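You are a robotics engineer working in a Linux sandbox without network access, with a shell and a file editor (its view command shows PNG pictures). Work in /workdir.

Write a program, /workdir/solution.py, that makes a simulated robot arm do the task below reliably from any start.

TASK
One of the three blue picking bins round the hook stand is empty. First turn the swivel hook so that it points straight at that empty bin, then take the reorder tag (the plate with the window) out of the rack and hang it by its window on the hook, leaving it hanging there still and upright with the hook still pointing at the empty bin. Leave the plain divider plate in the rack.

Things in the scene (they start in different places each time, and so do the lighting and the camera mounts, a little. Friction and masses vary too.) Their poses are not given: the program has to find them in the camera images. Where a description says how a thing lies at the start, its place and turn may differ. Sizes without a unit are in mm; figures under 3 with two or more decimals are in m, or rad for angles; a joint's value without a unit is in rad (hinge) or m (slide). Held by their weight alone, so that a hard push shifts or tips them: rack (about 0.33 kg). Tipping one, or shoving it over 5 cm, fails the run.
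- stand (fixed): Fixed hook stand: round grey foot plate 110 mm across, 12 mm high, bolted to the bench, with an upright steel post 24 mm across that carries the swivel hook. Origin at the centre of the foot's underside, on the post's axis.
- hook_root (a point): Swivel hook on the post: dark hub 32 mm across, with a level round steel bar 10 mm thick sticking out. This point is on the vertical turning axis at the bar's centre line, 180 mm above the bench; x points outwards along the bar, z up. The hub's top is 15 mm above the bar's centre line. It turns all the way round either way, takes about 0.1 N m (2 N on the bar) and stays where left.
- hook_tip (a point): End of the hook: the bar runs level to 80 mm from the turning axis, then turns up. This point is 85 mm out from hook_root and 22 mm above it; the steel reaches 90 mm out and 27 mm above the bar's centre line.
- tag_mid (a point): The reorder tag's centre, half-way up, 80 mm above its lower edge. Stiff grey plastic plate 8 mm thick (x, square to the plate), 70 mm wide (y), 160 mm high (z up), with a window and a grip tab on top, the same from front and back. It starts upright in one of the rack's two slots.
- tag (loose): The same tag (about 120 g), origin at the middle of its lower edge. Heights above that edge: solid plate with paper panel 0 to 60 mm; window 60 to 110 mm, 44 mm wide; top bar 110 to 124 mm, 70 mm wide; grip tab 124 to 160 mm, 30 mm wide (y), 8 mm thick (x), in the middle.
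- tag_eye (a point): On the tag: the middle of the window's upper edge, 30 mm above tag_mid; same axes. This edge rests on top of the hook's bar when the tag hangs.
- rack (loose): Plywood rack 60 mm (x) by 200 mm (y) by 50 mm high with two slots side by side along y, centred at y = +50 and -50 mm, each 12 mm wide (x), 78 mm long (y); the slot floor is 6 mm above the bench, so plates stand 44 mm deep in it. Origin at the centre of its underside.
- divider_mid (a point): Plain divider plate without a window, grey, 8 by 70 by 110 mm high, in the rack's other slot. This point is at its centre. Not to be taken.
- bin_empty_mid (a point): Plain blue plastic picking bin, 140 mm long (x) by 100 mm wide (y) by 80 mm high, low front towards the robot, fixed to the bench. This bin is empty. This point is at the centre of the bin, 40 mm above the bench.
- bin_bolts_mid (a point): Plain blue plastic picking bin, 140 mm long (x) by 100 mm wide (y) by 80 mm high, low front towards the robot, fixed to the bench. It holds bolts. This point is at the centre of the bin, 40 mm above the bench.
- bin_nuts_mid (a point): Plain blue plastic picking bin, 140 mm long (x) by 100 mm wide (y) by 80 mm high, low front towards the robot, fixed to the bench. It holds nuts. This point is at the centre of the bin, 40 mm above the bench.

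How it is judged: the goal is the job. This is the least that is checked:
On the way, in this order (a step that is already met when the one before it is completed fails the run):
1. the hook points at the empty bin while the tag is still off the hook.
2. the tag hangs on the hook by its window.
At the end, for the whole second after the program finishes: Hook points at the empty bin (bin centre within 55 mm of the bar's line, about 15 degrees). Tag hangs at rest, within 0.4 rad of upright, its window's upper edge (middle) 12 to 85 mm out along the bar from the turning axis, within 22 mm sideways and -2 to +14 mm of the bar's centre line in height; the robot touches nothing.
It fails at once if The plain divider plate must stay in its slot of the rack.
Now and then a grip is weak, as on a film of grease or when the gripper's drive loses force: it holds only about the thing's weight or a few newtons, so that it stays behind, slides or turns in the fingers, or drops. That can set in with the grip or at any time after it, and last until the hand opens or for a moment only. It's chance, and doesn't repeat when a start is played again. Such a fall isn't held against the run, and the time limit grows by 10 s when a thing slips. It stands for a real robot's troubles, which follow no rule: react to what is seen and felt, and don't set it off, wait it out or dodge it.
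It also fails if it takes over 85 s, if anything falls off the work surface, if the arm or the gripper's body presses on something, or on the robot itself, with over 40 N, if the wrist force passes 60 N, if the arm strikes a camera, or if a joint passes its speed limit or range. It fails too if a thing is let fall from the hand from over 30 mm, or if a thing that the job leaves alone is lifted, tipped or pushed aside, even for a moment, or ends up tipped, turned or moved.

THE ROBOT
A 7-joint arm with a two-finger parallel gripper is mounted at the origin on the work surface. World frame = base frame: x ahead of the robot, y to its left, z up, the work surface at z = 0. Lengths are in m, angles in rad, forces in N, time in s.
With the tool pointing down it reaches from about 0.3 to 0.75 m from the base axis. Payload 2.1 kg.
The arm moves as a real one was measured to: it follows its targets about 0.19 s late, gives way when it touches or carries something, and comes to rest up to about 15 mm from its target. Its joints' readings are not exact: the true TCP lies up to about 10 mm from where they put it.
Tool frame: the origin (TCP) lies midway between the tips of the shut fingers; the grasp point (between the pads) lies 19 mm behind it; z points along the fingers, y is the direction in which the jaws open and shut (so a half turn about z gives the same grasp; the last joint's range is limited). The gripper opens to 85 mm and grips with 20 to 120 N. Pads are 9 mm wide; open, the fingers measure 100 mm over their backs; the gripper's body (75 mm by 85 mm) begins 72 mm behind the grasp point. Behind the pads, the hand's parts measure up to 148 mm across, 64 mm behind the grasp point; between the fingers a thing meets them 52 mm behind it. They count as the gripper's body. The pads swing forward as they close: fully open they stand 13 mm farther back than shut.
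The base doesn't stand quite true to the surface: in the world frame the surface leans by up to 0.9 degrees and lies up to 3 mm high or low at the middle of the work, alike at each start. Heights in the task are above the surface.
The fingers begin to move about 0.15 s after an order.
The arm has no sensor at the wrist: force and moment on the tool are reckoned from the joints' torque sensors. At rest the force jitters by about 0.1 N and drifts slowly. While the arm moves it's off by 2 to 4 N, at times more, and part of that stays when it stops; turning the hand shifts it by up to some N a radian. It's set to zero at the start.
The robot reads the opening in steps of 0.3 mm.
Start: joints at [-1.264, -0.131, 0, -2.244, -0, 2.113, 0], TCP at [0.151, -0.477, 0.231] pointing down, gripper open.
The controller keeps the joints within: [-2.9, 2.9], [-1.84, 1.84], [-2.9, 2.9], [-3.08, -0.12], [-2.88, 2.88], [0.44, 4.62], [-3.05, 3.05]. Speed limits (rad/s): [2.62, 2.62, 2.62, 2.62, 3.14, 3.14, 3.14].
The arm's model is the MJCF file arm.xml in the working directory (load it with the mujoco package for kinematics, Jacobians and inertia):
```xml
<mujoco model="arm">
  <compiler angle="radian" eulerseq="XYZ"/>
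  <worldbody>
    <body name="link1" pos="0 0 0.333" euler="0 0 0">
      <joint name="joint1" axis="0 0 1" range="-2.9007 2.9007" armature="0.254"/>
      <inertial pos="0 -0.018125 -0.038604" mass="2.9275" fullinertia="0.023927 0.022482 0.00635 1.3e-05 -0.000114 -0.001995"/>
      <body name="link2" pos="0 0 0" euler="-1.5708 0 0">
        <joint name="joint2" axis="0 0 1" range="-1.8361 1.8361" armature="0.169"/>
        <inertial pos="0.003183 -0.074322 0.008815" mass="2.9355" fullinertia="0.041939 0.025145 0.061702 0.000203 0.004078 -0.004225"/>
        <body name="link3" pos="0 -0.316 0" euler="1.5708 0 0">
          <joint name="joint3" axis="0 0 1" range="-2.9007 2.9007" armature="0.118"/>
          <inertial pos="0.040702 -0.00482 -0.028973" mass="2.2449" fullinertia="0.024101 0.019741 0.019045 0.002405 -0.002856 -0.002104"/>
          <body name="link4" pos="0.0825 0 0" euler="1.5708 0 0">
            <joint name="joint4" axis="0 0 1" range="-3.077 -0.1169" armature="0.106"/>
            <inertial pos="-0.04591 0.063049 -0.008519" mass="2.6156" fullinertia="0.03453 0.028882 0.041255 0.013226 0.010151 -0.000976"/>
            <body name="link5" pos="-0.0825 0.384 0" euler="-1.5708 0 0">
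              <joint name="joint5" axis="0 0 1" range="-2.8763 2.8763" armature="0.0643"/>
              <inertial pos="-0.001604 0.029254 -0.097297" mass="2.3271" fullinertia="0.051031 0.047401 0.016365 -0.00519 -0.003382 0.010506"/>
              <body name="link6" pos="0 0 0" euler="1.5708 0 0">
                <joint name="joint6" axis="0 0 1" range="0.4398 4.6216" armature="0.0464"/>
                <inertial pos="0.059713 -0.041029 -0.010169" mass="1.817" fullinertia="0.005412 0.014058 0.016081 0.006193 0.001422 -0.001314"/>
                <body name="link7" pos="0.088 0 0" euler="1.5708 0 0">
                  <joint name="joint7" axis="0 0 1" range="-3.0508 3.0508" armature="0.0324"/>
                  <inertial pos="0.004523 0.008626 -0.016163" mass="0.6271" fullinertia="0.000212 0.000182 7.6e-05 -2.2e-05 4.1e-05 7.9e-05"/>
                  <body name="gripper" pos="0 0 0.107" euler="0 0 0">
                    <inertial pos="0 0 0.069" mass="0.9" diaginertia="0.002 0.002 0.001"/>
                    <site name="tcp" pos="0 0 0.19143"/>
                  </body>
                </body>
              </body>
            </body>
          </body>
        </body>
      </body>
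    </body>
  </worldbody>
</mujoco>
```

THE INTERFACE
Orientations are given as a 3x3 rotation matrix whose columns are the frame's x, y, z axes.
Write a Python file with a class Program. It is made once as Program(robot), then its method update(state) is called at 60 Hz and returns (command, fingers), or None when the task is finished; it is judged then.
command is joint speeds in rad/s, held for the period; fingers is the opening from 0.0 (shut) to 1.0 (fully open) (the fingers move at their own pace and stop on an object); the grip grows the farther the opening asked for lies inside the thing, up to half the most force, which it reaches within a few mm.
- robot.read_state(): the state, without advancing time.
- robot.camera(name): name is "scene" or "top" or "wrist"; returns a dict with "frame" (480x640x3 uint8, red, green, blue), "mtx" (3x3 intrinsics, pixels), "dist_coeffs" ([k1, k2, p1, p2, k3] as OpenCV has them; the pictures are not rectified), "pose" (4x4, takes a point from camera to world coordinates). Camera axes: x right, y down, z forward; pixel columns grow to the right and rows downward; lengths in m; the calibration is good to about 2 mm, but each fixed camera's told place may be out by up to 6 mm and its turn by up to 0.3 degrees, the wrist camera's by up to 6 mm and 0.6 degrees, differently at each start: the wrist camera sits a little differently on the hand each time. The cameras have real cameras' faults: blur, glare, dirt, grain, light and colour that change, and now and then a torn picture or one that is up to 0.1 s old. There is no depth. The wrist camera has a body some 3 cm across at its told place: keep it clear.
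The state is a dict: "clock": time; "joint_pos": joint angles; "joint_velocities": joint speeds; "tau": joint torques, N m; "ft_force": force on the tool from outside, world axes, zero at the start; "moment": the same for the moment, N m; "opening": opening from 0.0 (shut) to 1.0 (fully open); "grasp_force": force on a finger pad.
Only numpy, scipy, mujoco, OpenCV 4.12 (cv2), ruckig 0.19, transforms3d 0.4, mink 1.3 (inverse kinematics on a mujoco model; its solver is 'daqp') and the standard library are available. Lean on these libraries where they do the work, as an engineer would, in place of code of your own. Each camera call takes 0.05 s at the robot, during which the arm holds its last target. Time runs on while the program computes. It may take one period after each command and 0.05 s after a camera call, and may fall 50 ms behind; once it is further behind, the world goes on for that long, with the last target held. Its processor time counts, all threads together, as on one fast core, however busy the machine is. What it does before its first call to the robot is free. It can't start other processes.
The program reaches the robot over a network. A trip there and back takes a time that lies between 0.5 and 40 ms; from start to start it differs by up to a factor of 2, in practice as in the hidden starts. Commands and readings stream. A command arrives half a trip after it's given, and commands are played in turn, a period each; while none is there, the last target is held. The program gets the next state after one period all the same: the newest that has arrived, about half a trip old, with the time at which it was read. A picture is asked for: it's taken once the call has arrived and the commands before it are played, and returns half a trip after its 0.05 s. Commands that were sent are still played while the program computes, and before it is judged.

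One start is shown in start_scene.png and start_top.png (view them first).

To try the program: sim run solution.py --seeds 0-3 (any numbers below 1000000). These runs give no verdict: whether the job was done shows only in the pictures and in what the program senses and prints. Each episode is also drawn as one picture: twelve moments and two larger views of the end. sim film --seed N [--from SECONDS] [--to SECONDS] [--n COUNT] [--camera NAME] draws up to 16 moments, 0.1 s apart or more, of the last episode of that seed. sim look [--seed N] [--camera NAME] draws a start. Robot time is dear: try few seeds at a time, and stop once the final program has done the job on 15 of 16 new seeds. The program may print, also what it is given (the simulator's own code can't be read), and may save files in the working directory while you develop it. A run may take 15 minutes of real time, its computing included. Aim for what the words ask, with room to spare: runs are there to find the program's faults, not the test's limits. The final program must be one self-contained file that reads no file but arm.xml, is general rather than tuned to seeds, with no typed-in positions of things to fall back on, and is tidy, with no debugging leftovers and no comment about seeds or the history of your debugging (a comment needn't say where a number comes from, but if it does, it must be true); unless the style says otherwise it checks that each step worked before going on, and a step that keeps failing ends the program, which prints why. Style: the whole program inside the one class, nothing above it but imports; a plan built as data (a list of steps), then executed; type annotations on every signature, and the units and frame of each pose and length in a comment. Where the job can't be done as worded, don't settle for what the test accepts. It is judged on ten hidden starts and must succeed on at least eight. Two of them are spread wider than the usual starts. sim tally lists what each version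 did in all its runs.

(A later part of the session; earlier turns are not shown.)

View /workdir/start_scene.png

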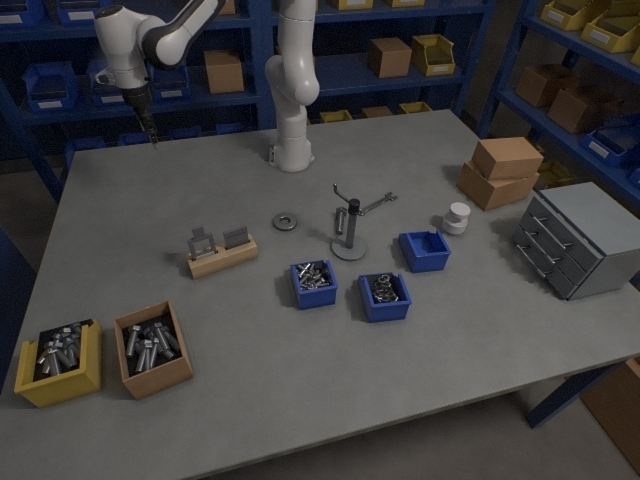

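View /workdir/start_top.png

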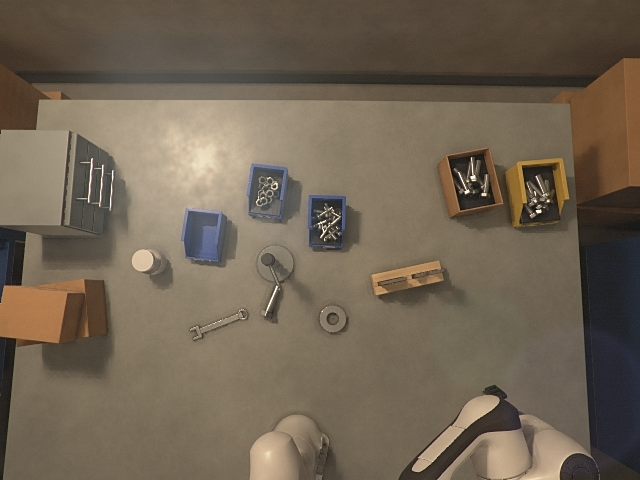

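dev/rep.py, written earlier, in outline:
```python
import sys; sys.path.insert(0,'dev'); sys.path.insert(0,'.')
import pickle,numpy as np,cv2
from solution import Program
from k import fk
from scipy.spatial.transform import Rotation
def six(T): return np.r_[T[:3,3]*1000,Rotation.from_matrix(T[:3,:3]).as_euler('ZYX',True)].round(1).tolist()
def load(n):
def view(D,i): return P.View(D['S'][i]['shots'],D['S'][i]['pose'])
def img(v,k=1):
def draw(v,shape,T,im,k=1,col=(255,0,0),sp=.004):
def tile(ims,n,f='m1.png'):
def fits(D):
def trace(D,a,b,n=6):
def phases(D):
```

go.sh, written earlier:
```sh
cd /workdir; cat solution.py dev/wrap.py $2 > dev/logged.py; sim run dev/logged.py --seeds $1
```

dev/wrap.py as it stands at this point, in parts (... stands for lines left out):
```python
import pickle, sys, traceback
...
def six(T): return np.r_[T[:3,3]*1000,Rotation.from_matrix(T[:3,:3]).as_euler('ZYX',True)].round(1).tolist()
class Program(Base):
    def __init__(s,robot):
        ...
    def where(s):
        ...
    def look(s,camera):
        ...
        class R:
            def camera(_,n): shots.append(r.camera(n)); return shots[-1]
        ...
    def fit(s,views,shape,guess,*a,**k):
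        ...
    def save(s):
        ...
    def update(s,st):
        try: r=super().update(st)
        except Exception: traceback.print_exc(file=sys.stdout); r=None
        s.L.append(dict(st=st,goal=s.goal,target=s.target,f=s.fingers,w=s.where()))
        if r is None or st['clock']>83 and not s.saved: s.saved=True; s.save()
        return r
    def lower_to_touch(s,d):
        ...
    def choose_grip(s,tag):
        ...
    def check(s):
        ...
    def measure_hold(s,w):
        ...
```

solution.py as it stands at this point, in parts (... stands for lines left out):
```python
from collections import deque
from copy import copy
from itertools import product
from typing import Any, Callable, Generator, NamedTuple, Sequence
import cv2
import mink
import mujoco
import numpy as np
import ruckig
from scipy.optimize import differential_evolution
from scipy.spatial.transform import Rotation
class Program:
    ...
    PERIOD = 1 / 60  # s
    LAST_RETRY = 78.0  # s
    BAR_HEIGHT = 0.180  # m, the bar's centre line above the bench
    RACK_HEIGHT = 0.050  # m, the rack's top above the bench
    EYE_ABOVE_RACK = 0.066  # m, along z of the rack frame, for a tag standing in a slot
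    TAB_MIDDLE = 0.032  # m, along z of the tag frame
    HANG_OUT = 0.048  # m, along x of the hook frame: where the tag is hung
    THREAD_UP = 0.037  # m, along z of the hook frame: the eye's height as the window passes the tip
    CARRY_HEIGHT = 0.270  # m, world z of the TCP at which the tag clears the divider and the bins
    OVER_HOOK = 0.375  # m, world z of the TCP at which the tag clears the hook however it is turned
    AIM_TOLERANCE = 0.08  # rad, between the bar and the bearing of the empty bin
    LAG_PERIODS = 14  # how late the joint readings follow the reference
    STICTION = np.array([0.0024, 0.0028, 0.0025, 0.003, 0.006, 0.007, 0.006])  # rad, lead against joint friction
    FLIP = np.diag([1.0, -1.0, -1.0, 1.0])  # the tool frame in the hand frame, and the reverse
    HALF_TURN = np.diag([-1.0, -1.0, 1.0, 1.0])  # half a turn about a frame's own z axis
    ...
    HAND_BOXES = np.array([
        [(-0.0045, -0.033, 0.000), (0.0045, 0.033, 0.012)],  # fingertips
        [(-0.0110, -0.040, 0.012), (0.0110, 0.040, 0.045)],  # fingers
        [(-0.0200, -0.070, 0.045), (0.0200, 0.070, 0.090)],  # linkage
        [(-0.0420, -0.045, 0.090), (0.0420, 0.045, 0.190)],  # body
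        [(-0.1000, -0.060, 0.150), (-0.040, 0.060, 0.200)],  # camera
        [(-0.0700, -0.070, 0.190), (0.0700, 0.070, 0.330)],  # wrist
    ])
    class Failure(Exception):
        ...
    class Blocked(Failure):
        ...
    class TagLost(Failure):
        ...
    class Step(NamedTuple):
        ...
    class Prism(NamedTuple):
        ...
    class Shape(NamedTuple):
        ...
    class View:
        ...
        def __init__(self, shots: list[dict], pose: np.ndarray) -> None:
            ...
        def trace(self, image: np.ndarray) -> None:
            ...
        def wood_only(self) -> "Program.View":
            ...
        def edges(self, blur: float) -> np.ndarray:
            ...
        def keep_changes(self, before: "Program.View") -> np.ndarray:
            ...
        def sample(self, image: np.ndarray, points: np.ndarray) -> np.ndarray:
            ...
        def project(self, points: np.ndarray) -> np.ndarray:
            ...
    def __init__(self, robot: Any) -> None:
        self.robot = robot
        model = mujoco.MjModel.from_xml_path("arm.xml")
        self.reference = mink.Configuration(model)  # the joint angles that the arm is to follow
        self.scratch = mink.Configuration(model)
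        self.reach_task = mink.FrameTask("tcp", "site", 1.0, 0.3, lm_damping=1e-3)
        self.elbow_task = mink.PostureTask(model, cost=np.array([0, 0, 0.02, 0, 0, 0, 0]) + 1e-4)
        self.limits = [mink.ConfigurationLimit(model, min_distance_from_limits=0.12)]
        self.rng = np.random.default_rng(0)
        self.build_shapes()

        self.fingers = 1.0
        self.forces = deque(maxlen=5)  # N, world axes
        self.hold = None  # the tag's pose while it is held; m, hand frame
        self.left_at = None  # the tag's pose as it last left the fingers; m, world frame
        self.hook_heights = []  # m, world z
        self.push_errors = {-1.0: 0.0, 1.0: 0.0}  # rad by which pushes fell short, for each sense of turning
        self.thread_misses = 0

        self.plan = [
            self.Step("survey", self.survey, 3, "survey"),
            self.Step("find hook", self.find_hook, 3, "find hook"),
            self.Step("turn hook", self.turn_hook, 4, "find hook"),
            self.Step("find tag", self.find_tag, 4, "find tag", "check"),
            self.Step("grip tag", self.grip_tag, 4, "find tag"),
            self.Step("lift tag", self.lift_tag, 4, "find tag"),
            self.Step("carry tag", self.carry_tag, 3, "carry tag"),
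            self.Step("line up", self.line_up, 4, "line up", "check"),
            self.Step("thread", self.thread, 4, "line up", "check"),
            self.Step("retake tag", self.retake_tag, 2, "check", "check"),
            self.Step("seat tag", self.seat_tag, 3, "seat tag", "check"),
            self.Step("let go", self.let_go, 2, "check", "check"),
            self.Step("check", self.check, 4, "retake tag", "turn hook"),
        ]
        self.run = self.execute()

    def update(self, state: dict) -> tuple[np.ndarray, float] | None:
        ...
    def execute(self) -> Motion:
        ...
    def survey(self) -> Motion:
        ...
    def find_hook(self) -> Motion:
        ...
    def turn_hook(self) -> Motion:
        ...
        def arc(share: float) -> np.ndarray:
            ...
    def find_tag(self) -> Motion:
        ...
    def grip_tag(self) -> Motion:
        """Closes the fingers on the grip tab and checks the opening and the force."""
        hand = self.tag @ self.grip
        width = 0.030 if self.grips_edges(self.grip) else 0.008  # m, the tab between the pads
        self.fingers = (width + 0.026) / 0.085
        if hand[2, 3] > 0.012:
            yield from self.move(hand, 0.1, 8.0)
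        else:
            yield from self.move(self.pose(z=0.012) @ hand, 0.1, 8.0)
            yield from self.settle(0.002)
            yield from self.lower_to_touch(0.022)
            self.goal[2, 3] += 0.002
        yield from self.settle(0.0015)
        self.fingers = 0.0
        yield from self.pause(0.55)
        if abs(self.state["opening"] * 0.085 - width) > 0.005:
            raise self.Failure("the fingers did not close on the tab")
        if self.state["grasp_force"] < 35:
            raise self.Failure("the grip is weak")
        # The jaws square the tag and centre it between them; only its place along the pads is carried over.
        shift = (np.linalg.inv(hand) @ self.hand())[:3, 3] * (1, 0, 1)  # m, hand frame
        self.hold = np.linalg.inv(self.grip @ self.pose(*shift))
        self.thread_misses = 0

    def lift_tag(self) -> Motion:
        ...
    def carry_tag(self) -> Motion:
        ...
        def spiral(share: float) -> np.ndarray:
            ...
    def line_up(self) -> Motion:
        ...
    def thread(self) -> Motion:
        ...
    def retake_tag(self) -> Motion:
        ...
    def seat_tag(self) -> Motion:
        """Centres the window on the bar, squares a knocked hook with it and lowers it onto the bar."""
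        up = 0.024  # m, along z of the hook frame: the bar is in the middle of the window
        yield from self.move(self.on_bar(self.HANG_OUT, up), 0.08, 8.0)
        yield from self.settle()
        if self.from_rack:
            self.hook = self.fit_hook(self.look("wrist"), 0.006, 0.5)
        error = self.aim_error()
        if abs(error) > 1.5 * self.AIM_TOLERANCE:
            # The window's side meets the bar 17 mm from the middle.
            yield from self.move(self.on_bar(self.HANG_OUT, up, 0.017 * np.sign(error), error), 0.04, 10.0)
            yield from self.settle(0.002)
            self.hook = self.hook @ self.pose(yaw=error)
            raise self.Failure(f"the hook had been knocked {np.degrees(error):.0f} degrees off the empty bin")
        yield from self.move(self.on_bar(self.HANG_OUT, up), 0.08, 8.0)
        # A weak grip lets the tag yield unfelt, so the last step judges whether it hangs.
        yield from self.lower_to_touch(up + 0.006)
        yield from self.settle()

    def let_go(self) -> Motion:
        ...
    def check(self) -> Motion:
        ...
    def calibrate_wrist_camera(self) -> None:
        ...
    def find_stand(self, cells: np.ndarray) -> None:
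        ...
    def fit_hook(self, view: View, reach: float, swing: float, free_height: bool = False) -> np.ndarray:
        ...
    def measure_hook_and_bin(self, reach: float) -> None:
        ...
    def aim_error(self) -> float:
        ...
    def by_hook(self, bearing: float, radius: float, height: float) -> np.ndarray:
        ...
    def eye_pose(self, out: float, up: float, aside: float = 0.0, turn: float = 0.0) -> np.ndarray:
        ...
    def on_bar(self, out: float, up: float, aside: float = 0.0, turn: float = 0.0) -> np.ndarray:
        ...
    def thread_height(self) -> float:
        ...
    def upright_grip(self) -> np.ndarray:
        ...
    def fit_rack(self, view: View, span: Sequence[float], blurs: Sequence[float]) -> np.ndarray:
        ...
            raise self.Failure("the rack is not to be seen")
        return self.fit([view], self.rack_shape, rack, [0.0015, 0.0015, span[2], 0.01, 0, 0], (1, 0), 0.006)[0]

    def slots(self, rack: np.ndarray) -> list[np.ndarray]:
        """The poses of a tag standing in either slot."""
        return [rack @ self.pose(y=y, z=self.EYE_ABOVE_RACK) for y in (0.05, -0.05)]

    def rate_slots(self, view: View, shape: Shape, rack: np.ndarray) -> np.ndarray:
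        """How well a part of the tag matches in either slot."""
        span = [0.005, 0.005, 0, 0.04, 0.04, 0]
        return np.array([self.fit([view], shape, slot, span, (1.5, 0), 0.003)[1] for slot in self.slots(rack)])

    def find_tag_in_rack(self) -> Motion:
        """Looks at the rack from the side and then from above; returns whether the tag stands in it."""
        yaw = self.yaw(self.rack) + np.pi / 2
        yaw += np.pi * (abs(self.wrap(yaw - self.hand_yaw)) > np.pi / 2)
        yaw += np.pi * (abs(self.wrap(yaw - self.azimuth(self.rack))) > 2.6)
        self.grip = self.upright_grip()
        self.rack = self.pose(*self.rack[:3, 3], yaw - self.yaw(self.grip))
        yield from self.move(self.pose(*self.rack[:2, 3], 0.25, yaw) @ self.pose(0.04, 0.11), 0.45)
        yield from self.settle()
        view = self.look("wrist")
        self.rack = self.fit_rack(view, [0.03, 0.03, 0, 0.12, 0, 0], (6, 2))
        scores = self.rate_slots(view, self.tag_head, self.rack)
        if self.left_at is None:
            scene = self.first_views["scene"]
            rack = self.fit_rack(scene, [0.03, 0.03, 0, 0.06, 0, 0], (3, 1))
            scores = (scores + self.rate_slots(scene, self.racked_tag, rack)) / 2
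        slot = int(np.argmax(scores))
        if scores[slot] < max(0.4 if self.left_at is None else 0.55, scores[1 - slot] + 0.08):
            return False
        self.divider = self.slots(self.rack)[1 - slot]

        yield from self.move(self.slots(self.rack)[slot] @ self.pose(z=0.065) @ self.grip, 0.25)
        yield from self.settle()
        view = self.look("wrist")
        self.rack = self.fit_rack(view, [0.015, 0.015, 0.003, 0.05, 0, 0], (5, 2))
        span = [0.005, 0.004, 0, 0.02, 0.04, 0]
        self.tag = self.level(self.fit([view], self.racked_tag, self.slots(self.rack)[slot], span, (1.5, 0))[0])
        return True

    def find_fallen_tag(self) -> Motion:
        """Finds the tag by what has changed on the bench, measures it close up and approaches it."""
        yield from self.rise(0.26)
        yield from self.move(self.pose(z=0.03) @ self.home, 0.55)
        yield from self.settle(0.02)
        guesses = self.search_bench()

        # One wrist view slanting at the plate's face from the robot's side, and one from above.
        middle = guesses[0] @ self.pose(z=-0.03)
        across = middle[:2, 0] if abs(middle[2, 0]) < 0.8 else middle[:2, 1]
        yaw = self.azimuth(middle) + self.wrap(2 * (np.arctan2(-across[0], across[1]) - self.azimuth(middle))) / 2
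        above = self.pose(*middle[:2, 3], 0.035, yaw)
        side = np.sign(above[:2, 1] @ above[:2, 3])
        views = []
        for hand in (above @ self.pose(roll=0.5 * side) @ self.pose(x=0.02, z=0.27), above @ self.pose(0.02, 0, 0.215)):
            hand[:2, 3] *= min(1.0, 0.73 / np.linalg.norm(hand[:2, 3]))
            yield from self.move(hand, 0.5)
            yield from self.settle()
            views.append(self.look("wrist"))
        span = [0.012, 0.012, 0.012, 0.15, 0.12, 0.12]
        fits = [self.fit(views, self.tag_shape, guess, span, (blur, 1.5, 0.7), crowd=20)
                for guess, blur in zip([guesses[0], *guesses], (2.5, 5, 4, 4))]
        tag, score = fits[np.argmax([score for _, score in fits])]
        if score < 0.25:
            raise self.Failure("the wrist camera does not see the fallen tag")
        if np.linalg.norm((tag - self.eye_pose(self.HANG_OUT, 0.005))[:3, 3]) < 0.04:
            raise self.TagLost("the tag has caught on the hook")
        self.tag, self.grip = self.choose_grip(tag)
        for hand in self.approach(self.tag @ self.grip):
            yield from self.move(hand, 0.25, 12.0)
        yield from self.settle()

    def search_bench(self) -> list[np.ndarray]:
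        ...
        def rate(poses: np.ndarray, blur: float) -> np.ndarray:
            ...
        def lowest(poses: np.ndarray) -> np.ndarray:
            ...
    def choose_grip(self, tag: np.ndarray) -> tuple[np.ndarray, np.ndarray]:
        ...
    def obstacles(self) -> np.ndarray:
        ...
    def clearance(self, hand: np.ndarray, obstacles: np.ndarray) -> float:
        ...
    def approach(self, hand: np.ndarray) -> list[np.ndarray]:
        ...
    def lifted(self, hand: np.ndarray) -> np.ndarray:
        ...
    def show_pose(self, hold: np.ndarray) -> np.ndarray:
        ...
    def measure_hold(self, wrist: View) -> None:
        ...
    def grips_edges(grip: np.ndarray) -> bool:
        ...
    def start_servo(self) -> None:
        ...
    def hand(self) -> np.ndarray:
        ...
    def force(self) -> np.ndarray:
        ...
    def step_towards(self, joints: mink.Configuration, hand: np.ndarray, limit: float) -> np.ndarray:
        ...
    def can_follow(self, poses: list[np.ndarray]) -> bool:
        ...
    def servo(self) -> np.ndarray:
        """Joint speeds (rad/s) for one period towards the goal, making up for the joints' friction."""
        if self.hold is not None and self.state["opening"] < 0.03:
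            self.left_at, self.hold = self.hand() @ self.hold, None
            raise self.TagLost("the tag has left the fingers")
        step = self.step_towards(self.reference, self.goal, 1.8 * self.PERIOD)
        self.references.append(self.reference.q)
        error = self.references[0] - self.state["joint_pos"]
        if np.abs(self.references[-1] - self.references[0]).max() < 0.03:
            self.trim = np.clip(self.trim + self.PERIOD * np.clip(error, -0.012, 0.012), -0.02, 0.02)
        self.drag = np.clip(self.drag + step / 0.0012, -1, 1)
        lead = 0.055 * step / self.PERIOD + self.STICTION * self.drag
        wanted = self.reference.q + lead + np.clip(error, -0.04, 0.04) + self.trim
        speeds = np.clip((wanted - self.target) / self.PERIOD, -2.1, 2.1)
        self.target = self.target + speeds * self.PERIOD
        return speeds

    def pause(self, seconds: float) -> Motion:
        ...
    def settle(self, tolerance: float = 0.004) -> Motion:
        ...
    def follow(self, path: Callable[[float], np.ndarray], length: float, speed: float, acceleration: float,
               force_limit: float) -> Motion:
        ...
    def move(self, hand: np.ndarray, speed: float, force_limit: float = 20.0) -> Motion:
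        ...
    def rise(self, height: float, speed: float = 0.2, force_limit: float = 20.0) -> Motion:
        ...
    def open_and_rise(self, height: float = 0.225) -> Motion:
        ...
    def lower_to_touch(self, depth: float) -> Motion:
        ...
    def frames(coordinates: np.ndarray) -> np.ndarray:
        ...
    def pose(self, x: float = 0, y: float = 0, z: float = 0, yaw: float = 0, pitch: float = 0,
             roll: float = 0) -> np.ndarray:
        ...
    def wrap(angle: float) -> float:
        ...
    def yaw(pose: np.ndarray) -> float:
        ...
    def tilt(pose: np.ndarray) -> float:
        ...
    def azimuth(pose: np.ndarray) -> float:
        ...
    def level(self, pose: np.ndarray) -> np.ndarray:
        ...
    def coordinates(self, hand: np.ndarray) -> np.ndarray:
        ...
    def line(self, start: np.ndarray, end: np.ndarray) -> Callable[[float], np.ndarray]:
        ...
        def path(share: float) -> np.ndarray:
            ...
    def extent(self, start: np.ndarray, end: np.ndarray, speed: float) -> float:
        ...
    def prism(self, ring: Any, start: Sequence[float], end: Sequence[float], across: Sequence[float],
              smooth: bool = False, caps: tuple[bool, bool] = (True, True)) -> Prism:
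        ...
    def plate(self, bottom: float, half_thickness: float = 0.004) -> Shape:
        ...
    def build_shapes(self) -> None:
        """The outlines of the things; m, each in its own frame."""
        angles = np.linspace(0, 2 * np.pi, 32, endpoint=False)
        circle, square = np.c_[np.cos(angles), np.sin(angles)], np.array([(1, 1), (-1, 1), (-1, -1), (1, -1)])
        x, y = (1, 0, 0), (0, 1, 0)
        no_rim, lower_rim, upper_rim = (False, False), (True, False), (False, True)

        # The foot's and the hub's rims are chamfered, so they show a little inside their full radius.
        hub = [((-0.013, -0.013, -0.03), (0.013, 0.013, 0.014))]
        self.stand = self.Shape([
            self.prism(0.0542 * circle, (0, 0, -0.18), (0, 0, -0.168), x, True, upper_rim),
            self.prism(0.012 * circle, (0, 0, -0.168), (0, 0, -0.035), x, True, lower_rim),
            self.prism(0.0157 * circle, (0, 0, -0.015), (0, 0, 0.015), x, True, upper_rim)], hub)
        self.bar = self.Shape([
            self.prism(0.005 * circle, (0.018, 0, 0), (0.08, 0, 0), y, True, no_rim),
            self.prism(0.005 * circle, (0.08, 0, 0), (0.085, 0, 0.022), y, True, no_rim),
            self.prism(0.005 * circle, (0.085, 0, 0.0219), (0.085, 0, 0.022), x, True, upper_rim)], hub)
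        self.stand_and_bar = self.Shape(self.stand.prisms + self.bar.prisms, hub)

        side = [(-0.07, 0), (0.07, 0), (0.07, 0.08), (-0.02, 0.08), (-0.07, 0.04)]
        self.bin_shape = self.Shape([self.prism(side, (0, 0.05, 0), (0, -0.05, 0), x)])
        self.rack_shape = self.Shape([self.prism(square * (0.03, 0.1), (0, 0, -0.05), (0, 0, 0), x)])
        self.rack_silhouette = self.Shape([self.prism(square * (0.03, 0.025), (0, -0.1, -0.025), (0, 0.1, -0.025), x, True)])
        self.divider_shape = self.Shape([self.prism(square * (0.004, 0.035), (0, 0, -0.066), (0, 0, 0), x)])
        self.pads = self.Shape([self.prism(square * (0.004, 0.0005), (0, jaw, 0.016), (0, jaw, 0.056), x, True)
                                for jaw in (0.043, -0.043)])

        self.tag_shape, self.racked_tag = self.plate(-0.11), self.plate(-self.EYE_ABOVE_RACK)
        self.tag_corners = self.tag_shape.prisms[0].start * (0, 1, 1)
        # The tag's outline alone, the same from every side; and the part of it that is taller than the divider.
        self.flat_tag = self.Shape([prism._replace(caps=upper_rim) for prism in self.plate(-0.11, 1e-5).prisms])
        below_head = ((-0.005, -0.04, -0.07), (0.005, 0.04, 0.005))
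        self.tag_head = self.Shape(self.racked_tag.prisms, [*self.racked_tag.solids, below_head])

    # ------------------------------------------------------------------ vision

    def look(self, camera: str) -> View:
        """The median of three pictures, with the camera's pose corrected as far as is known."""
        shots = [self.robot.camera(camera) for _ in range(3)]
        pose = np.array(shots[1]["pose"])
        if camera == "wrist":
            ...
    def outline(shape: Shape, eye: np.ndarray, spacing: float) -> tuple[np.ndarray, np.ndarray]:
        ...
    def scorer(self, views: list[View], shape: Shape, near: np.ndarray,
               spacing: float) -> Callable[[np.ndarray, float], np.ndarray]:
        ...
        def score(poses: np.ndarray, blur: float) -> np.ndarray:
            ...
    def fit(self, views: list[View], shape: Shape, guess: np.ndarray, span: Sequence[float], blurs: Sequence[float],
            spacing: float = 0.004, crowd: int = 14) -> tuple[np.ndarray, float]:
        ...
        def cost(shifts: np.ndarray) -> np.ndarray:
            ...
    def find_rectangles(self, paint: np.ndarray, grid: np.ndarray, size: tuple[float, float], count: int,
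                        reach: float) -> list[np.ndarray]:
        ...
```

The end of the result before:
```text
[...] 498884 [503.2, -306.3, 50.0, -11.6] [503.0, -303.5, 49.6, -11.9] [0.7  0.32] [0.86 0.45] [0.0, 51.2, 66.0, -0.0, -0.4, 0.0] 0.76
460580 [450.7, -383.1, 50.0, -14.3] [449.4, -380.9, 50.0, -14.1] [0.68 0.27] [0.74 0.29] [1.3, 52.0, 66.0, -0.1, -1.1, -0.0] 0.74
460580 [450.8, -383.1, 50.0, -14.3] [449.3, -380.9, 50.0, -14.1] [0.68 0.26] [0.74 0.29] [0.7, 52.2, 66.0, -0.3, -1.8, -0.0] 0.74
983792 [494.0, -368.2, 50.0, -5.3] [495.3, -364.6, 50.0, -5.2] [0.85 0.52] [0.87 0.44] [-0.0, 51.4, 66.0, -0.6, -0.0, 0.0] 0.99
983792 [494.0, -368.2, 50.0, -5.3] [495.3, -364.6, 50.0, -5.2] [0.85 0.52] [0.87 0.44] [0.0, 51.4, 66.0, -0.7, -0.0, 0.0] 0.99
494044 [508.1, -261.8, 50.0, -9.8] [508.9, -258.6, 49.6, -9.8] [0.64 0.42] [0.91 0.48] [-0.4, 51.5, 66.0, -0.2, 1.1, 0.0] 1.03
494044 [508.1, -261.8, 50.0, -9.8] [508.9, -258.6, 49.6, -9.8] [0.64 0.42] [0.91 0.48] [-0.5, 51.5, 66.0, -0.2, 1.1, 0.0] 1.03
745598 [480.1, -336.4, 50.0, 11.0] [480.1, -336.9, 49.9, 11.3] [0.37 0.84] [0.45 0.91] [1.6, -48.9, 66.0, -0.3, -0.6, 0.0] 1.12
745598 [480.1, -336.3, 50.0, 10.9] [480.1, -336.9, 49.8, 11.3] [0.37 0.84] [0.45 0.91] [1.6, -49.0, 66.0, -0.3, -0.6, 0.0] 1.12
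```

```bash
cd /workdir; python3 - <<'E'
s=open('solution.py').read()
def sub(a,b,new):
    global s
    i=s.index(a);j=s.index(b,i);s=s[:i]+new+s[j:]
def rep(a,b):
    global s
    assert a in s,a; s=s.replace(a,b)
sub("    def rate_slots","    def find_fallen_tag",'''    def find_tag_in_rack(self) -> Motion:
        """Tells the slot with the scene camera, then measures from above; returns whether the tag stands in it."""
        yaw = self.yaw(self.rack) + np.pi / 2
        yaw += np.pi * (abs(self.wrap(yaw - self.hand_yaw)) > np.pi / 2)
        yaw += np.pi * (abs(self.wrap(yaw - self.azimuth(self.rack))) > 2.6)
        self.grip = self.upright_grip()
        self.rack = self.pose(*self.rack[:3, 3], yaw - self.yaw(self.grip))

        view = self.look("scene")
        rack = self.fit_rack(view, [0.03, 0.03, 0, 0.1, 0, 0], (3, 1))
        scores = [self.fit([view], self.racked_tag, slot, [0.006, 0.005, 0, 0.04, 0.04, 0], (1.5, 0), 0.003)[1]
                  for slot in self.slots(rack)]
        slot = int(np.argmax(scores))
        if scores[slot] < max(0.35 if self.left_at is None else 0.62, scores[1 - slot] + 0.1):
            return False

        above = self.pose(z=0.065) @ self.grip  # m, tag frame
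        yield from self.move(self.pose(z=0.045) @ self.slots(rack)[slot] @ above, 0.45)
        yield from self.settle()
        self.rack = self.fit_rack(self.look("wrist"), [0.03, 0.03, 0.003, 0.1, 0, 0], (7, 2))
        yield from self.move(self.slots(self.rack)[slot] @ above, 0.2)
        yield from self.settle()
        view = self.look("wrist")
        self.rack = self.fit_rack(view, [0.006, 0.006, 0.003, 0.03, 0, 0], (2,))
        tag, score = self.fit([view], self.racked_tag, self.slots(self.rack)[slot], [0.005, 0.004, 0, 0.02, 0.04, 0], (1.5, 0))
        if score < 0.3:
            raise self.Failure("the wrist camera does not see the tag in its slot")
        self.tag, self.divider = self.level(tag), self.slots(self.rack)[1 - slot]
        return True

''')
sub("        # The tag's outline alone","    # ------------------------------------------------------------------ vision",'''        # The tag's outline without its thickness, which is the same from every side.
        self.flat_tag = self.Shape([prism._replace(caps=upper_rim) for prism in self.plate(-0.11, 1e-5).prisms])

''')
open('solution.py','w').write(s)
E
timeout 1500 bash dev/go.sh 9-10;  timeout 1500 bash dev/go.sh 13-16 dev/drop.py
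```

```text
seed 9: ran (34.16 s, 1.63 s of it while the program computed)
  peaks (forces smoothed over 0.04 s; joint_speed as a share of its limit): {'wrist_N': 4.57, 'joint_speed': 0.42}
  printed:
      hold [0.0, 0.5, 1.2, 0.0, 0.0, 0.8] 0.61
      touch [47.5, 0.3, 4.8, -0.1, 0.0, 0.0]
      hang [51.5, -3.2, -0.1, 0.0, -0.5, -0.0] 0.78
    Done: the tag hangs still, and the hook is 1.8 degrees off the empty bin.
    data/r_830746.pkl
seed 10: ran (34.35 s, 1.64 s of it while the program computed)
  peaks (forces smoothed over 0.04 s; joint_speed as a share of its limit): {'wrist_N': 5.24, 'joint_speed': 0.44}
  printed:
      hold [-0.0, -2.5, 1.2, 0.0, 0.0, 0.4] 0.7
      touch [47.8, 0.7, 6.6, -0.0, -0.0, 0.0]
      hang [48.8, -2.9, -1.4, -0.1, 0.3, -0.8] 0.76
    Done: the tag hangs still, and the hook is -2.9 degrees off the empty bin.
    data/r_478318.pkl
seed 9 drawn, picture: /workdir/pics/film_33_9.png
seed 10 drawn, picture: /workdir/pics/film_33_10.png
2 run
seed 13: ran (34.56 s, 1.62 s of it while the program computed)
  peaks (forces smoothed over 0.04 s; joint_speed as a share of its limit): {'wrist_N': 21.86, 'joint_speed': 0.35}
  printed:
      hold [0.0, 0.0, 2.3, 0.0, 0.0, -0.4] 0.77
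    dropped after 6.59 seat_tag/move/follow
      touch [51.1, -0.3, 34.7, -0.0, -0.6, 0.1]
      hang [52.1, -1.3, 7.1, -0.4, -0.5, -1.4] 0.83
    Done: the tag hangs still, and the hook is 3.4 degrees off the empty bin.
    data/r_224075.pkl
seed 14: ran (51.55 s, 6.29 s of it while the program computed)
  peaks (forces smoothed over 0.04 s; joint_speed as a share of its limit): {'wrist_N': 3.64, 'joint_speed': 0.62}
  printed:
    dropped after 2.44 carry_tag/follow
    19.9 s, carry tag: the tag has left the fingers.
      fallen [459.0, -188.6, -1.2, 165.5, 89.8, -102.6]
    27.0 s, find tag: the tag lies where the hand cannot take it.
      fallen [458.9, -188.9, -1.4, 21.9, 89.7, 113.8]
    34.6 s, find tag: the tag lies where the hand cannot take it.
      fallen [459.0, -188.8, -2.4, 19.7, 89.9, 111.6]
    42.2 s, find tag: the tag lies where the hand cannot take it.
      fallen [459.1, -188.9, -2.1, -25.9, 89.7, 66.0]
    49.8 s, find tag: the tag lies where the hand cannot take it.
    Giving up: the step 'find tag' keeps failing.
    data/r_904984.pkl
seed 15: ran (56.95 s, 6.24 s of it while the program computed)
  peaks (forces smoothed over 0.04 s; joint_speed as a share of its limit): {'wrist_N': 3.71, 'joint_speed': 0.52}
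  printed:
    dropped after 3.66 carry_tag/follow
    21.2 s, carry tag: the tag has left the fingers.
      fallen [618.6, 67.7, 3.4, -135.2, 79.2, -87.6]
    29.0 s, find tag: the tag lies where the hand cannot take it.
      fallen [618.1, 68.0, 5.2, -127.8, 79.2, -80.0]
    37.6 s, find tag: the tag lies where the hand cannot take it.
      fallen [618.1, 67.9, 5.3, -128.3, 79.4, -80.4]
    46.4 s, find tag: the tag lies where the hand cannot take it.
      fallen [618.1, 67.8, 5.8, -125.2, 79.5, -77.3]
    55.2 s, find tag: the tag lies where the hand cannot take it.
    Giving up: the step 'find tag' keeps failing.
    data/r_536425.pkl
seed 16: ran (69.53 s, 8.0 s of it while the program computed)
  peaks (forces smoothed over 0.04 s; joint_speed as a share of its limit): {'wrist_N': 3.38, 'joint_speed': 0.57}
  printed:
    10.9 s, turn hook: the hook is 6 degrees off the empty bin.
      hold [0.0, 4.9, 2.2, -0.0, 0.0, -0.3] 0.6
    dropped after 4.4 line_up/settle
    29.1 s, line up: the tag has left the fingers.
      hang [82.2, -15.7, 1.6, 23.9, 0.9, -18.5] 0.17
    32.5 s, check: the tag is not on the hook.
      fallen [647.8, 106.1, 34.9, 4.9, 77.1, 3.1]
    40.8 s, find tag: the tag lies where the hand cannot take it.
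      fallen [647.8, 105.9, 35.3, 1.8, 76.9, 0.1]
    49.7 s, find tag: the tag lies where the hand cannot take it.
      fallen [647.8, 106.1, 35.0, 5.4, 77.0, 3.8]
    58.5 s, find tag: the tag lies where the hand cannot take it.
      fallen [647.7, 106.0, 35.2, 3.4, 76.8, 1.6]
    67.5 s, find tag: the tag lies where the hand cannot take it.
    Giving up: the step 'find tag' keeps failing.
    data/r_883452.pkl
seed 13 drawn, picture: /workdir/pics/film_37_13.png
seed 14 drawn, picture: /workdir/pics/film_37_14.png
seed 15 drawn, picture: /workdir/pics/film_37_15.png
seed 16 drawn, picture: /workdir/pics/film_37_16.png
4 run
```

```bash
cd /workdir; python3 - <<'E'
import sys,os; sys.path.insert(0,'dev')
from rep import *
ims=[]
for n in ('904984','536425','883452'):
    D=load(n);i=[k for k,S in enumerate(D['S']) if S['by']=='find_fallen_tag'][0];F=[f for f in D['F'] if f['ids']==[i,i+1]];f=max(F,key=lambda f:f['score']);print([(six(f['guess']),round(f['score'],2)) for f in F])
    for k in (i,i+1):
        v=view(D,k);im=img(v);draw(v,P.tag_shape,f['T'],im,sp=.008);ims.append(im)
    ims.append(img(view(D,i-1),2)[200:680,300:940])
tile(ims,3)
D=load('224075');trace(D,23.5,27,6)
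E
```

View /workdir/m1.png

```text
[([461.4, -181.3, 10.4, 79.0, 85.9, 171.6], np.float64(0.83)), ([461.4, -181.3, 10.4, 79.0, 85.9, 171.6], np.float64(0.83))]
[([614.1, 71.9, 19.5, -135.6, 81.0, -88.2], np.float64(0.61)), ([614.1, 71.9, 19.5, -135.6, 81.0, -88.2], np.float64(0.6))]
[([641.2, 110.1, 46.5, 1.5, 76.2, -1.3], np.float64(0.61)), ([641.2, 110.1, 46.5, 1.5, 76.2, -1.3], np.float64(0.59)), ([644.0, 111.2, 36.6, -89.2, 86.7, -93.7], np.float64(0.57)), ([646.1, 113.4, 21.4, -135.6, 80.8, -140.8], np.float64(0.47))]
23.54 thread/move/follow [624.  74. 229.] [16.2  1.1 -2.2] [ 9.6 -0.5 -0.4] [-0.24 -0.05  1.37] 0.00 0.075 58.8
23.64 thread/move/follow [618.  74. 229.] [16.3  1.  -0.9] [ 9.6 -1.5 -0.6] [-0.16 -0.03  1.39] 0.00 0.075 58.8
23.74 thread/move/follow [612.  74. 229.] [15.6  0.9  0.1] [ 8.9 -1.3 -0.9] [-0.12 -0.02  1.33] 0.00 0.075 58.8
23.84 thread/move/follow [606.  74. 229.] [15.   0.9  0. ] [ 8.8 -1.6 -0.5] [-0.19 -0.01  1.33] 0.00 0.075 58.7
23.94 thread/move/follow [600.  73. 229.] [14.8  0.9 -0.7] [ 7.6 -2.1 -1.1] [-0.13 -0.    1.14] 0.00 0.075 58.7
24.04 thread/move/follow [594.  73. 229.] [14.6  0.8 -1.3] [ 7.7 -2.  -1.5] [-0.06 -0.02  1.13] 0.00 0.075 58.7
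24.14 thread/move/follow [591.  73. 229.] [12.5  0.8 -1.4] [ 7.7 -1.8 -2.8] [0.12 0.01 1.14] 0.00 0.075 58.7
24.24 thread/move/follow [590.  73. 229.] [ 8.7  0.7 -0.6] [ 7.4 -1.8 -1.8] [0.16 0.06 1.13] 0.00 0.109 0.1
24.34 seat_tag/move/follow [590.  73. 229.] [5.6 0.6 1.5] [ 8.1 -2.  -1.3] [0.15 0.02 1.19] 0.00 0.109 0.0
24.44 seat_tag/move/follow [590.  73. 228.] [3.3 0.5 3.6] [ 7.8 -2.2 -0.8] [ 0.07 -0.    1.16] 0.00 0.109 0.0
24.54 seat_tag/move/follow [590.  73. 225.] [2.  0.4 6.2] [ 8.3 -2.3  0.2] [-0.03 -0.02  1.24] 0.00 0.109 0.1
24.64 seat_tag/move/follow [590.  73. 220.] [1.  0.3 7.7] [ 7.6 -2.1  4.6] [-0.01  0.01  1.2 ] 0.00 0.092 6.6
24.74 seat_tag/move/follow [590.  73. 217.] [ 2.6  0.4 11. ] [ 7.  -1.9  3.8] [0.06 0.18 1.1 ] 0.00 0.048 61.0
24.84 seat_tag/move/follow [590.  73. 216.] [ 2.5  0.3 11.5] [ 7.  -1.8  6.1] [0.07 0.14 1.09] 0.00 0.048 61.3
24.94 seat_tag/settle [590.  73. 216.] [ 2.6  0.4 11.3] [ 6.2 -1.9  9.1] [0.05 0.45 1.1 ] 0.00 0.048 61.6
25.04 seat_tag/settle [590.  73. 216.] [ 2.7  0.4 11.2] [ 5.4 -2.  12. ] [0.01 0.72 1.08] 0.00 0.048 61.9
25.14 seat_tag/settle [590.  73. 216.] [ 2.7  0.4 11.1] [ 5.5 -2.  12.9] [0.01 0.7  1.09] 0.00 0.048 62.0
25.24 seat_tag/settle [590.  73. 216.] [ 2.7  0.4 11.1] [ 5.5 -2.1 13.1] [-0.    0.69  1.08] 0.00 0.048 62.0
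25.34 seat_tag/settle [590.  73. 216.] [ 2.7  0.4 11.1] [ 5.6 -2.  13.7] [0.01 0.69 1.09] 0.00 0.048 62.0
25.44 seat_tag/settle [590.  73. 216.] [ 2.7  0.4 11. ] [ 5.5 -2.2 14.1] [0.01 0.7  1.08] 0.00 0.048 62.1
25.54 seat_tag/settle [590.  73. 216.] [ 2.7  0.4 11. ] [ 5.6 -1.9 14.6] [0.   0.72 1.1 ] 0.00 0.048 62.1
25.64 seat_tag/settle [590.  73. 216.] [ 2.6  0.4 11. ] [ 5.4 -2.2 15.1] [0.   0.73 1.12] 0.00 0.048 62.2
25.74 seat_tag/settle [590.  73. 216.] [ 2.6  0.4 10.9] [ 5.6 -2.1 15.6] [0.   0.73 1.1 ] 0.00 0.048 62.2
25.84 seat_tag/settle [590.  73. 216.] [ 2.6  0.4 10.9] [ 5.4 -2.  15.9] [-0.01  0.75  1.1 ] 0.00 0.048 62.3
25.94 seat_tag/settle [590.  73. 216.] [ 2.6  0.4 10.9] [ 5.7 -1.9 16.5] [-0.01  0.72  1.09] 0.00 0.048 62.3
26.04 seat_tag/settle [590.  73. 216.] [ 2.6  0.4 10.9] [ 5.7 -2.  16.9] [-0.    0.67  1.1 ] 0.00 0.048 62.4
26.14 seat_tag/settle [590.  73. 216.] [ 2.5  0.4 10.9] [ 5.7 -2.1 17.5] [0.02 0.64 1.11] 0.00 0.048 62.4
26.48 seat_tag/move/follow [589.  73. 216.] [ 2.5  0.3 10.8] [ 5.9 -1.8 18.1] [0.02 0.61 1.1 ] 0.00 0.048 62.5
26.58 seat_tag/move/follow [589.  74. 216.] [ 3.  -0.2 10.8] [ 5.8 -2.  18.1] [0.   0.6  1.11] 0.00 0.048 62.5
26.68 seat_tag/move/follow [589.  74. 216.] [ 3.1 -0.3 10.8] [ 6.1 -2.2 17.5] [-0.08  0.54  1.09] 0.00 0.048 62.5
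26.78 seat_tag/lower_to_touch/lower_to_touch [589.  74. 214.] [ 3.  -0.2 12.8] [ 5.8 -2.2 18. ] [-0.12  0.53  1.07] 0.00 0.048 62.5
26.88 seat_tag/lower_to_touch/lower_to_touch [589.  74. 227.] [ 3.  -0.2  0. ] [ 5.5 -2.1 20.7] [-0.08  0.68  1.08] 0.00 0.048 62.8
26.98 seat_tag/settle [589.  74. 227.] [ 3.2 -0.1  0.4] [ 5.7 -2.2 16.6] [-0.2   0.65  1.1 ] 0.00 0.048 62.6
```

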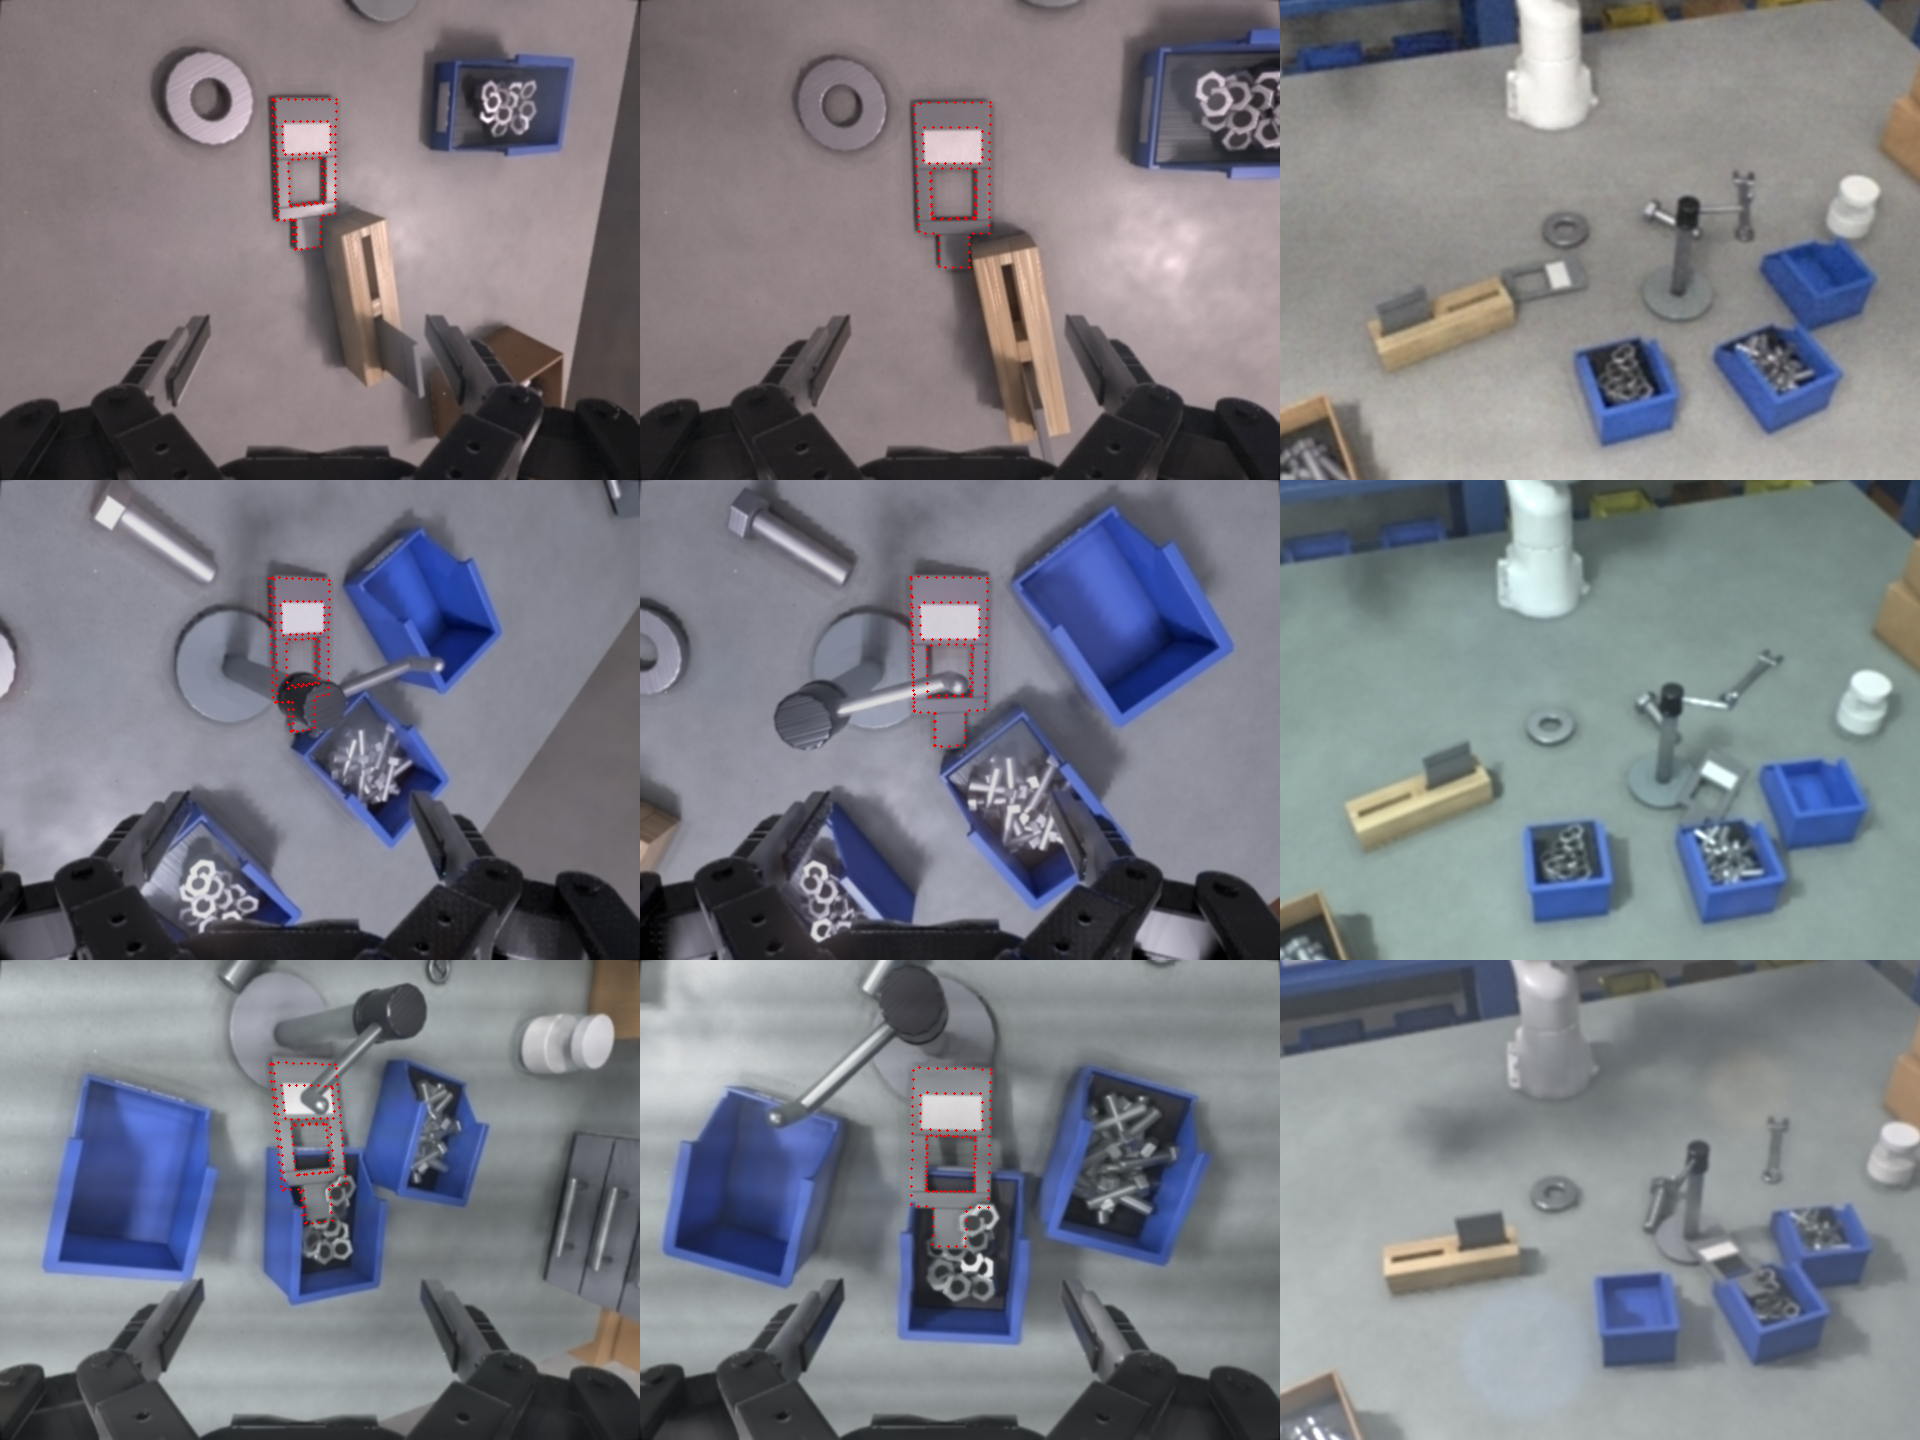

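```bash
cd /workdir; python3 - <<'E'
s=open('solution.py').read()
def sub(a,b,new):
    global s
    i=s.index(a);j=s.index(b,i);s=s[:i]+new+s[j:]
def rep(a,b):
    global s
    assert a in s,a; s=s.replace(a,b)
rep('''        self.bin_shape = self.Shape([self.prism(side, (0, 0.05, 0), (0, -0.05, 0), x)])''','''        self.bin_shape = self.Shape([self.prism(side, (0, 0.05, 0), (0, -0.05, 0), x)],
                                    [((-0.022, -0.048, 0.078), (-0.018, 0.048, 0.082))])  # hides the edge across the open top''')
rep('''        up = 0.024  # m, along z of the hook frame: the bar is in the middle of the window
''','''        up = max(0.024, (self.goal @ self.hold - self.hook)[2, 3])  # m, the eye above the bar's centre line
''')
rep("self.lower_to_touch(up + 0.006)","self.lower_to_touch(up + 0.005)")
rep('''self.state["opening"] < 0.03:''','''self.state["opening"] < self.held_opening - 0.018:''')
rep('''        self.thread_misses = 0

    def lift_tag''','''        self.held_opening = self.state["opening"]
        self.thread_misses = 0

    def lift_tag''')
open('solution.py','w').write(s)
s=open('dev/wrap.py').read()
s=s.replace("        s.L.append(","        if s.hold is not None and st['grasp_force']<45 and not getattr(s,'weak',0): print('  WEAK at %.2f'%st['clock'],s.where(),round(st['grasp_force'],1))\n        s.weak=s.hold is not None and st['grasp_force']<45\n        s.L.append(")
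open('dev/wrap.py','w').write(s)
E
timeout 3000 bash dev/go.sh 17-26 | grep -v drawn
```

```text
seed 17: ran (32.85 s, 1.62 s of it while the program computed)
  peaks (forces smoothed over 0.04 s; joint_speed as a share of its limit): {'wrist_N': 3.81, 'joint_speed': 0.4}
  printed:
      hold [-0.0, -2.2, 3.9, -0.0, 0.0, 0.5] 0.62
      touch [48.1, 0.8, 7.1, 0.3, -0.0, 0.0]
      hang [48.9, -1.6, 1.8, 0.0, 0.1, -1.6] 0.9
    Done: the tag hangs still, and the hook is -3.2 degrees off the empty bin.
    data/r_586054.pkl
seed 18: ran (32.57 s, 1.69 s of it while the program computed)
  peaks (forces smoothed over 0.04 s; joint_speed as a share of its limit): {'wrist_N': 4.67, 'joint_speed': 0.39}
  printed:
      hold [0.0, 0.1, 3.4, -0.0, 0.0, -0.0] 0.69
      touch [46.8, 0.1, 10.0, 0.1, 0.1, 0.0]
      hang [50.5, -3.7, 0.6, -0.2, -0.2, -0.2] 0.71
    Done: the tag hangs still, and the hook is -1.4 degrees off the empty bin.
    data/r_858568.pkl
seed 19: ran (40.62 s, 1.8 s of it while the program computed)
  peaks (forces smoothed over 0.04 s; joint_speed as a share of its limit): {'wrist_N': 3.31, 'joint_speed': 0.58}
  printed:
    11.2 s, turn hook: the hook is 6 degrees off the empty bin.
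      hold [-0.0, 3.0, 2.4, -0.0, 0.0, -0.3] 0.67
      touch [47.4, -0.6, 5.2, -0.1, 0.0, -0.0]
      hang [50.4, 0.3, 1.1, -0.8, -0.2, -1.1] 0.82
    Done: the tag hangs still, and the hook is 1.0 degrees off the empty bin.
    data/r_147751.pkl
seed 20: ran (36.16 s, 1.62 s of it while the program computed)
  peaks (forces smoothed over 0.04 s; joint_speed as a share of its limit): {'wrist_N': 3.96, 'joint_speed': 0.46}
  printed:
      hold [-0.0, -0.6, 4.3, 0.0, 0.0, -1.1] 0.62
      touch [47.9, 0.5, 4.6, -0.1, 0.0, 0.0]
      hang [47.6, -2.1, 0.2, -0.0, -0.0, -1.3] 0.77
    Done: the tag hangs still, and the hook is -1.8 degrees off the empty bin.
    data/r_032527.pkl
seed 21: ran (39.11 s, 1.86 s of it while the program computed)
  peaks (forces smoothed over 0.04 s; joint_speed as a share of its limit): {'wrist_N': 3.69, 'joint_speed': 0.57}
  printed:
    11.1 s, turn hook: the hook is 5 degrees off the empty bin.
      WEAK at 26.03 carry_tag/follow 29.8
    27.1 s: the tag has slid 5 mm and turned -0 degrees.
      hold [0.0, 3.3, -6.7, 0.0, 0.0, -0.7] 0.69
      touch [47.9, -1.6, 19.9, 0.0, 0.0, -0.0]
      hang [49.2, 0.1, 1.6, 0.2, 0.2, 0.2] 0.81
    Done: the tag hangs still, and the hook is -0.1 degrees off the empty bin.
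    data/r_968651.pkl
seed 22: ran (33.95 s, 1.54 s of it while the program computed)
  peaks (forces smoothed over 0.04 s; joint_speed as a share of its limit): {'wrist_N': 3.79, 'joint_speed': 0.4}
  printed:
      hold [0.0, -3.0, 5.4, 0.0, 0.0, -0.0] 0.61
      touch [48.5, 0.8, 4.7, -0.0, -0.0, 0.0]
      hang [48.8, -4.0, -0.8, 0.8, 0.3, 2.3] 0.79
    Done: the tag hangs still, and the hook is -3.9 degrees off the empty bin.
    data/r_226848.pkl
seed 23: ran (25.3 s, 1.81 s of it while the program computed)
  peaks (forces smoothed over 0.04 s; joint_speed as a share of its limit): {'wrist_N': 4.01, 'joint_speed': 0.42}
  printed:
      hold [0.0, 0.6, 3.5, 0.0, 0.0, -1.5] 0.43
    21.1 s, line up: the wrist camera does not see the hook.
      hold [0.0, 1.0, 3.2, 0.0, 0.0, -1.4] 0.43
    21.8 s, line up: the wrist camera does not see the hook.
      hold [0.0, 0.7, 3.3, 0.0, 0.0, -1.3] 0.43
    22.6 s, line up: the wrist camera does not see the hook.
      hold [-0.0, 0.7, 3.4, -0.0, 0.0, -1.4] 0.43
    23.4 s, line up: the wrist camera does not see the hook.
    Giving up: the step 'line up' keeps failing.
    data/r_074064.pkl
seed 24: ran (39.56 s, 1.8 s of it while the program computed)
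  peaks (forces smoothed over 0.04 s; joint_speed as a share of its limit): {'wrist_N': 3.51, 'joint_speed': 0.58}
  printed:
    10.6 s, turn hook: the hook is 6 degrees off the empty bin.
      hold [0.0, 3.1, -0.5, -0.0, 0.0, 0.1] 0.63
      touch [47.3, -0.4, 6.8, -0.1, 0.0, 0.0]
      hang [49.2, 0.2, 6.0, -0.4, -1.0, -0.5] 0.74
    Done: the tag hangs still, and the hook is 1.6 degrees off the empty bin.
    data/r_988151.pkl
seed 25: ran (33.59 s, 1.83 s of it while the program computed)
  peaks (forces smoothed over 0.04 s; joint_speed as a share of its limit): {'wrist_N': 3.7, 'joint_speed': 0.4}
  printed:
    9.8 s, find tag: the tag is in neither slot of the rack.
    9.8 s, find tag: the tag is in neither slot of the rack.
    9.8 s, find tag: the tag is in neither slot of the rack.
      hold [0.0, -2.3, 5.9, -0.0, 0.0, -0.5] 0.5
      touch [48.4, 1.0, 6.9, -0.0, 0.0, 0.0]
      hang [47.1, -1.7, 0.2, -0.2, 0.5, -0.4] 0.75
    Done: the tag hangs still, and the hook is -2.7 degrees off the empty bin.
    data/r_551410.pkl
seed 26: ran (39.8 s, 1.72 s of it while the program computed)
  peaks (forces smoothed over 0.04 s; joint_speed as a share of its limit): {'wrist_N': 3.55, 'joint_speed': 0.58}
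  printed:
    10.5 s, turn hook: the hook is 6 degrees off the empty bin.
      hold [0.0, 2.1, 1.0, -0.0, 0.0, -0.6] 0.73
      touch [47.6, -0.7, 4.4, 0.0, 0.0, -0.0]
      hang [50.0, -0.6, 3.2, -1.0, -0.5, 0.2] 0.7
    Done: the tag hangs still, and the hook is 0.3 degrees off the empty bin.
    data/r_449850.pkl
10 run
```

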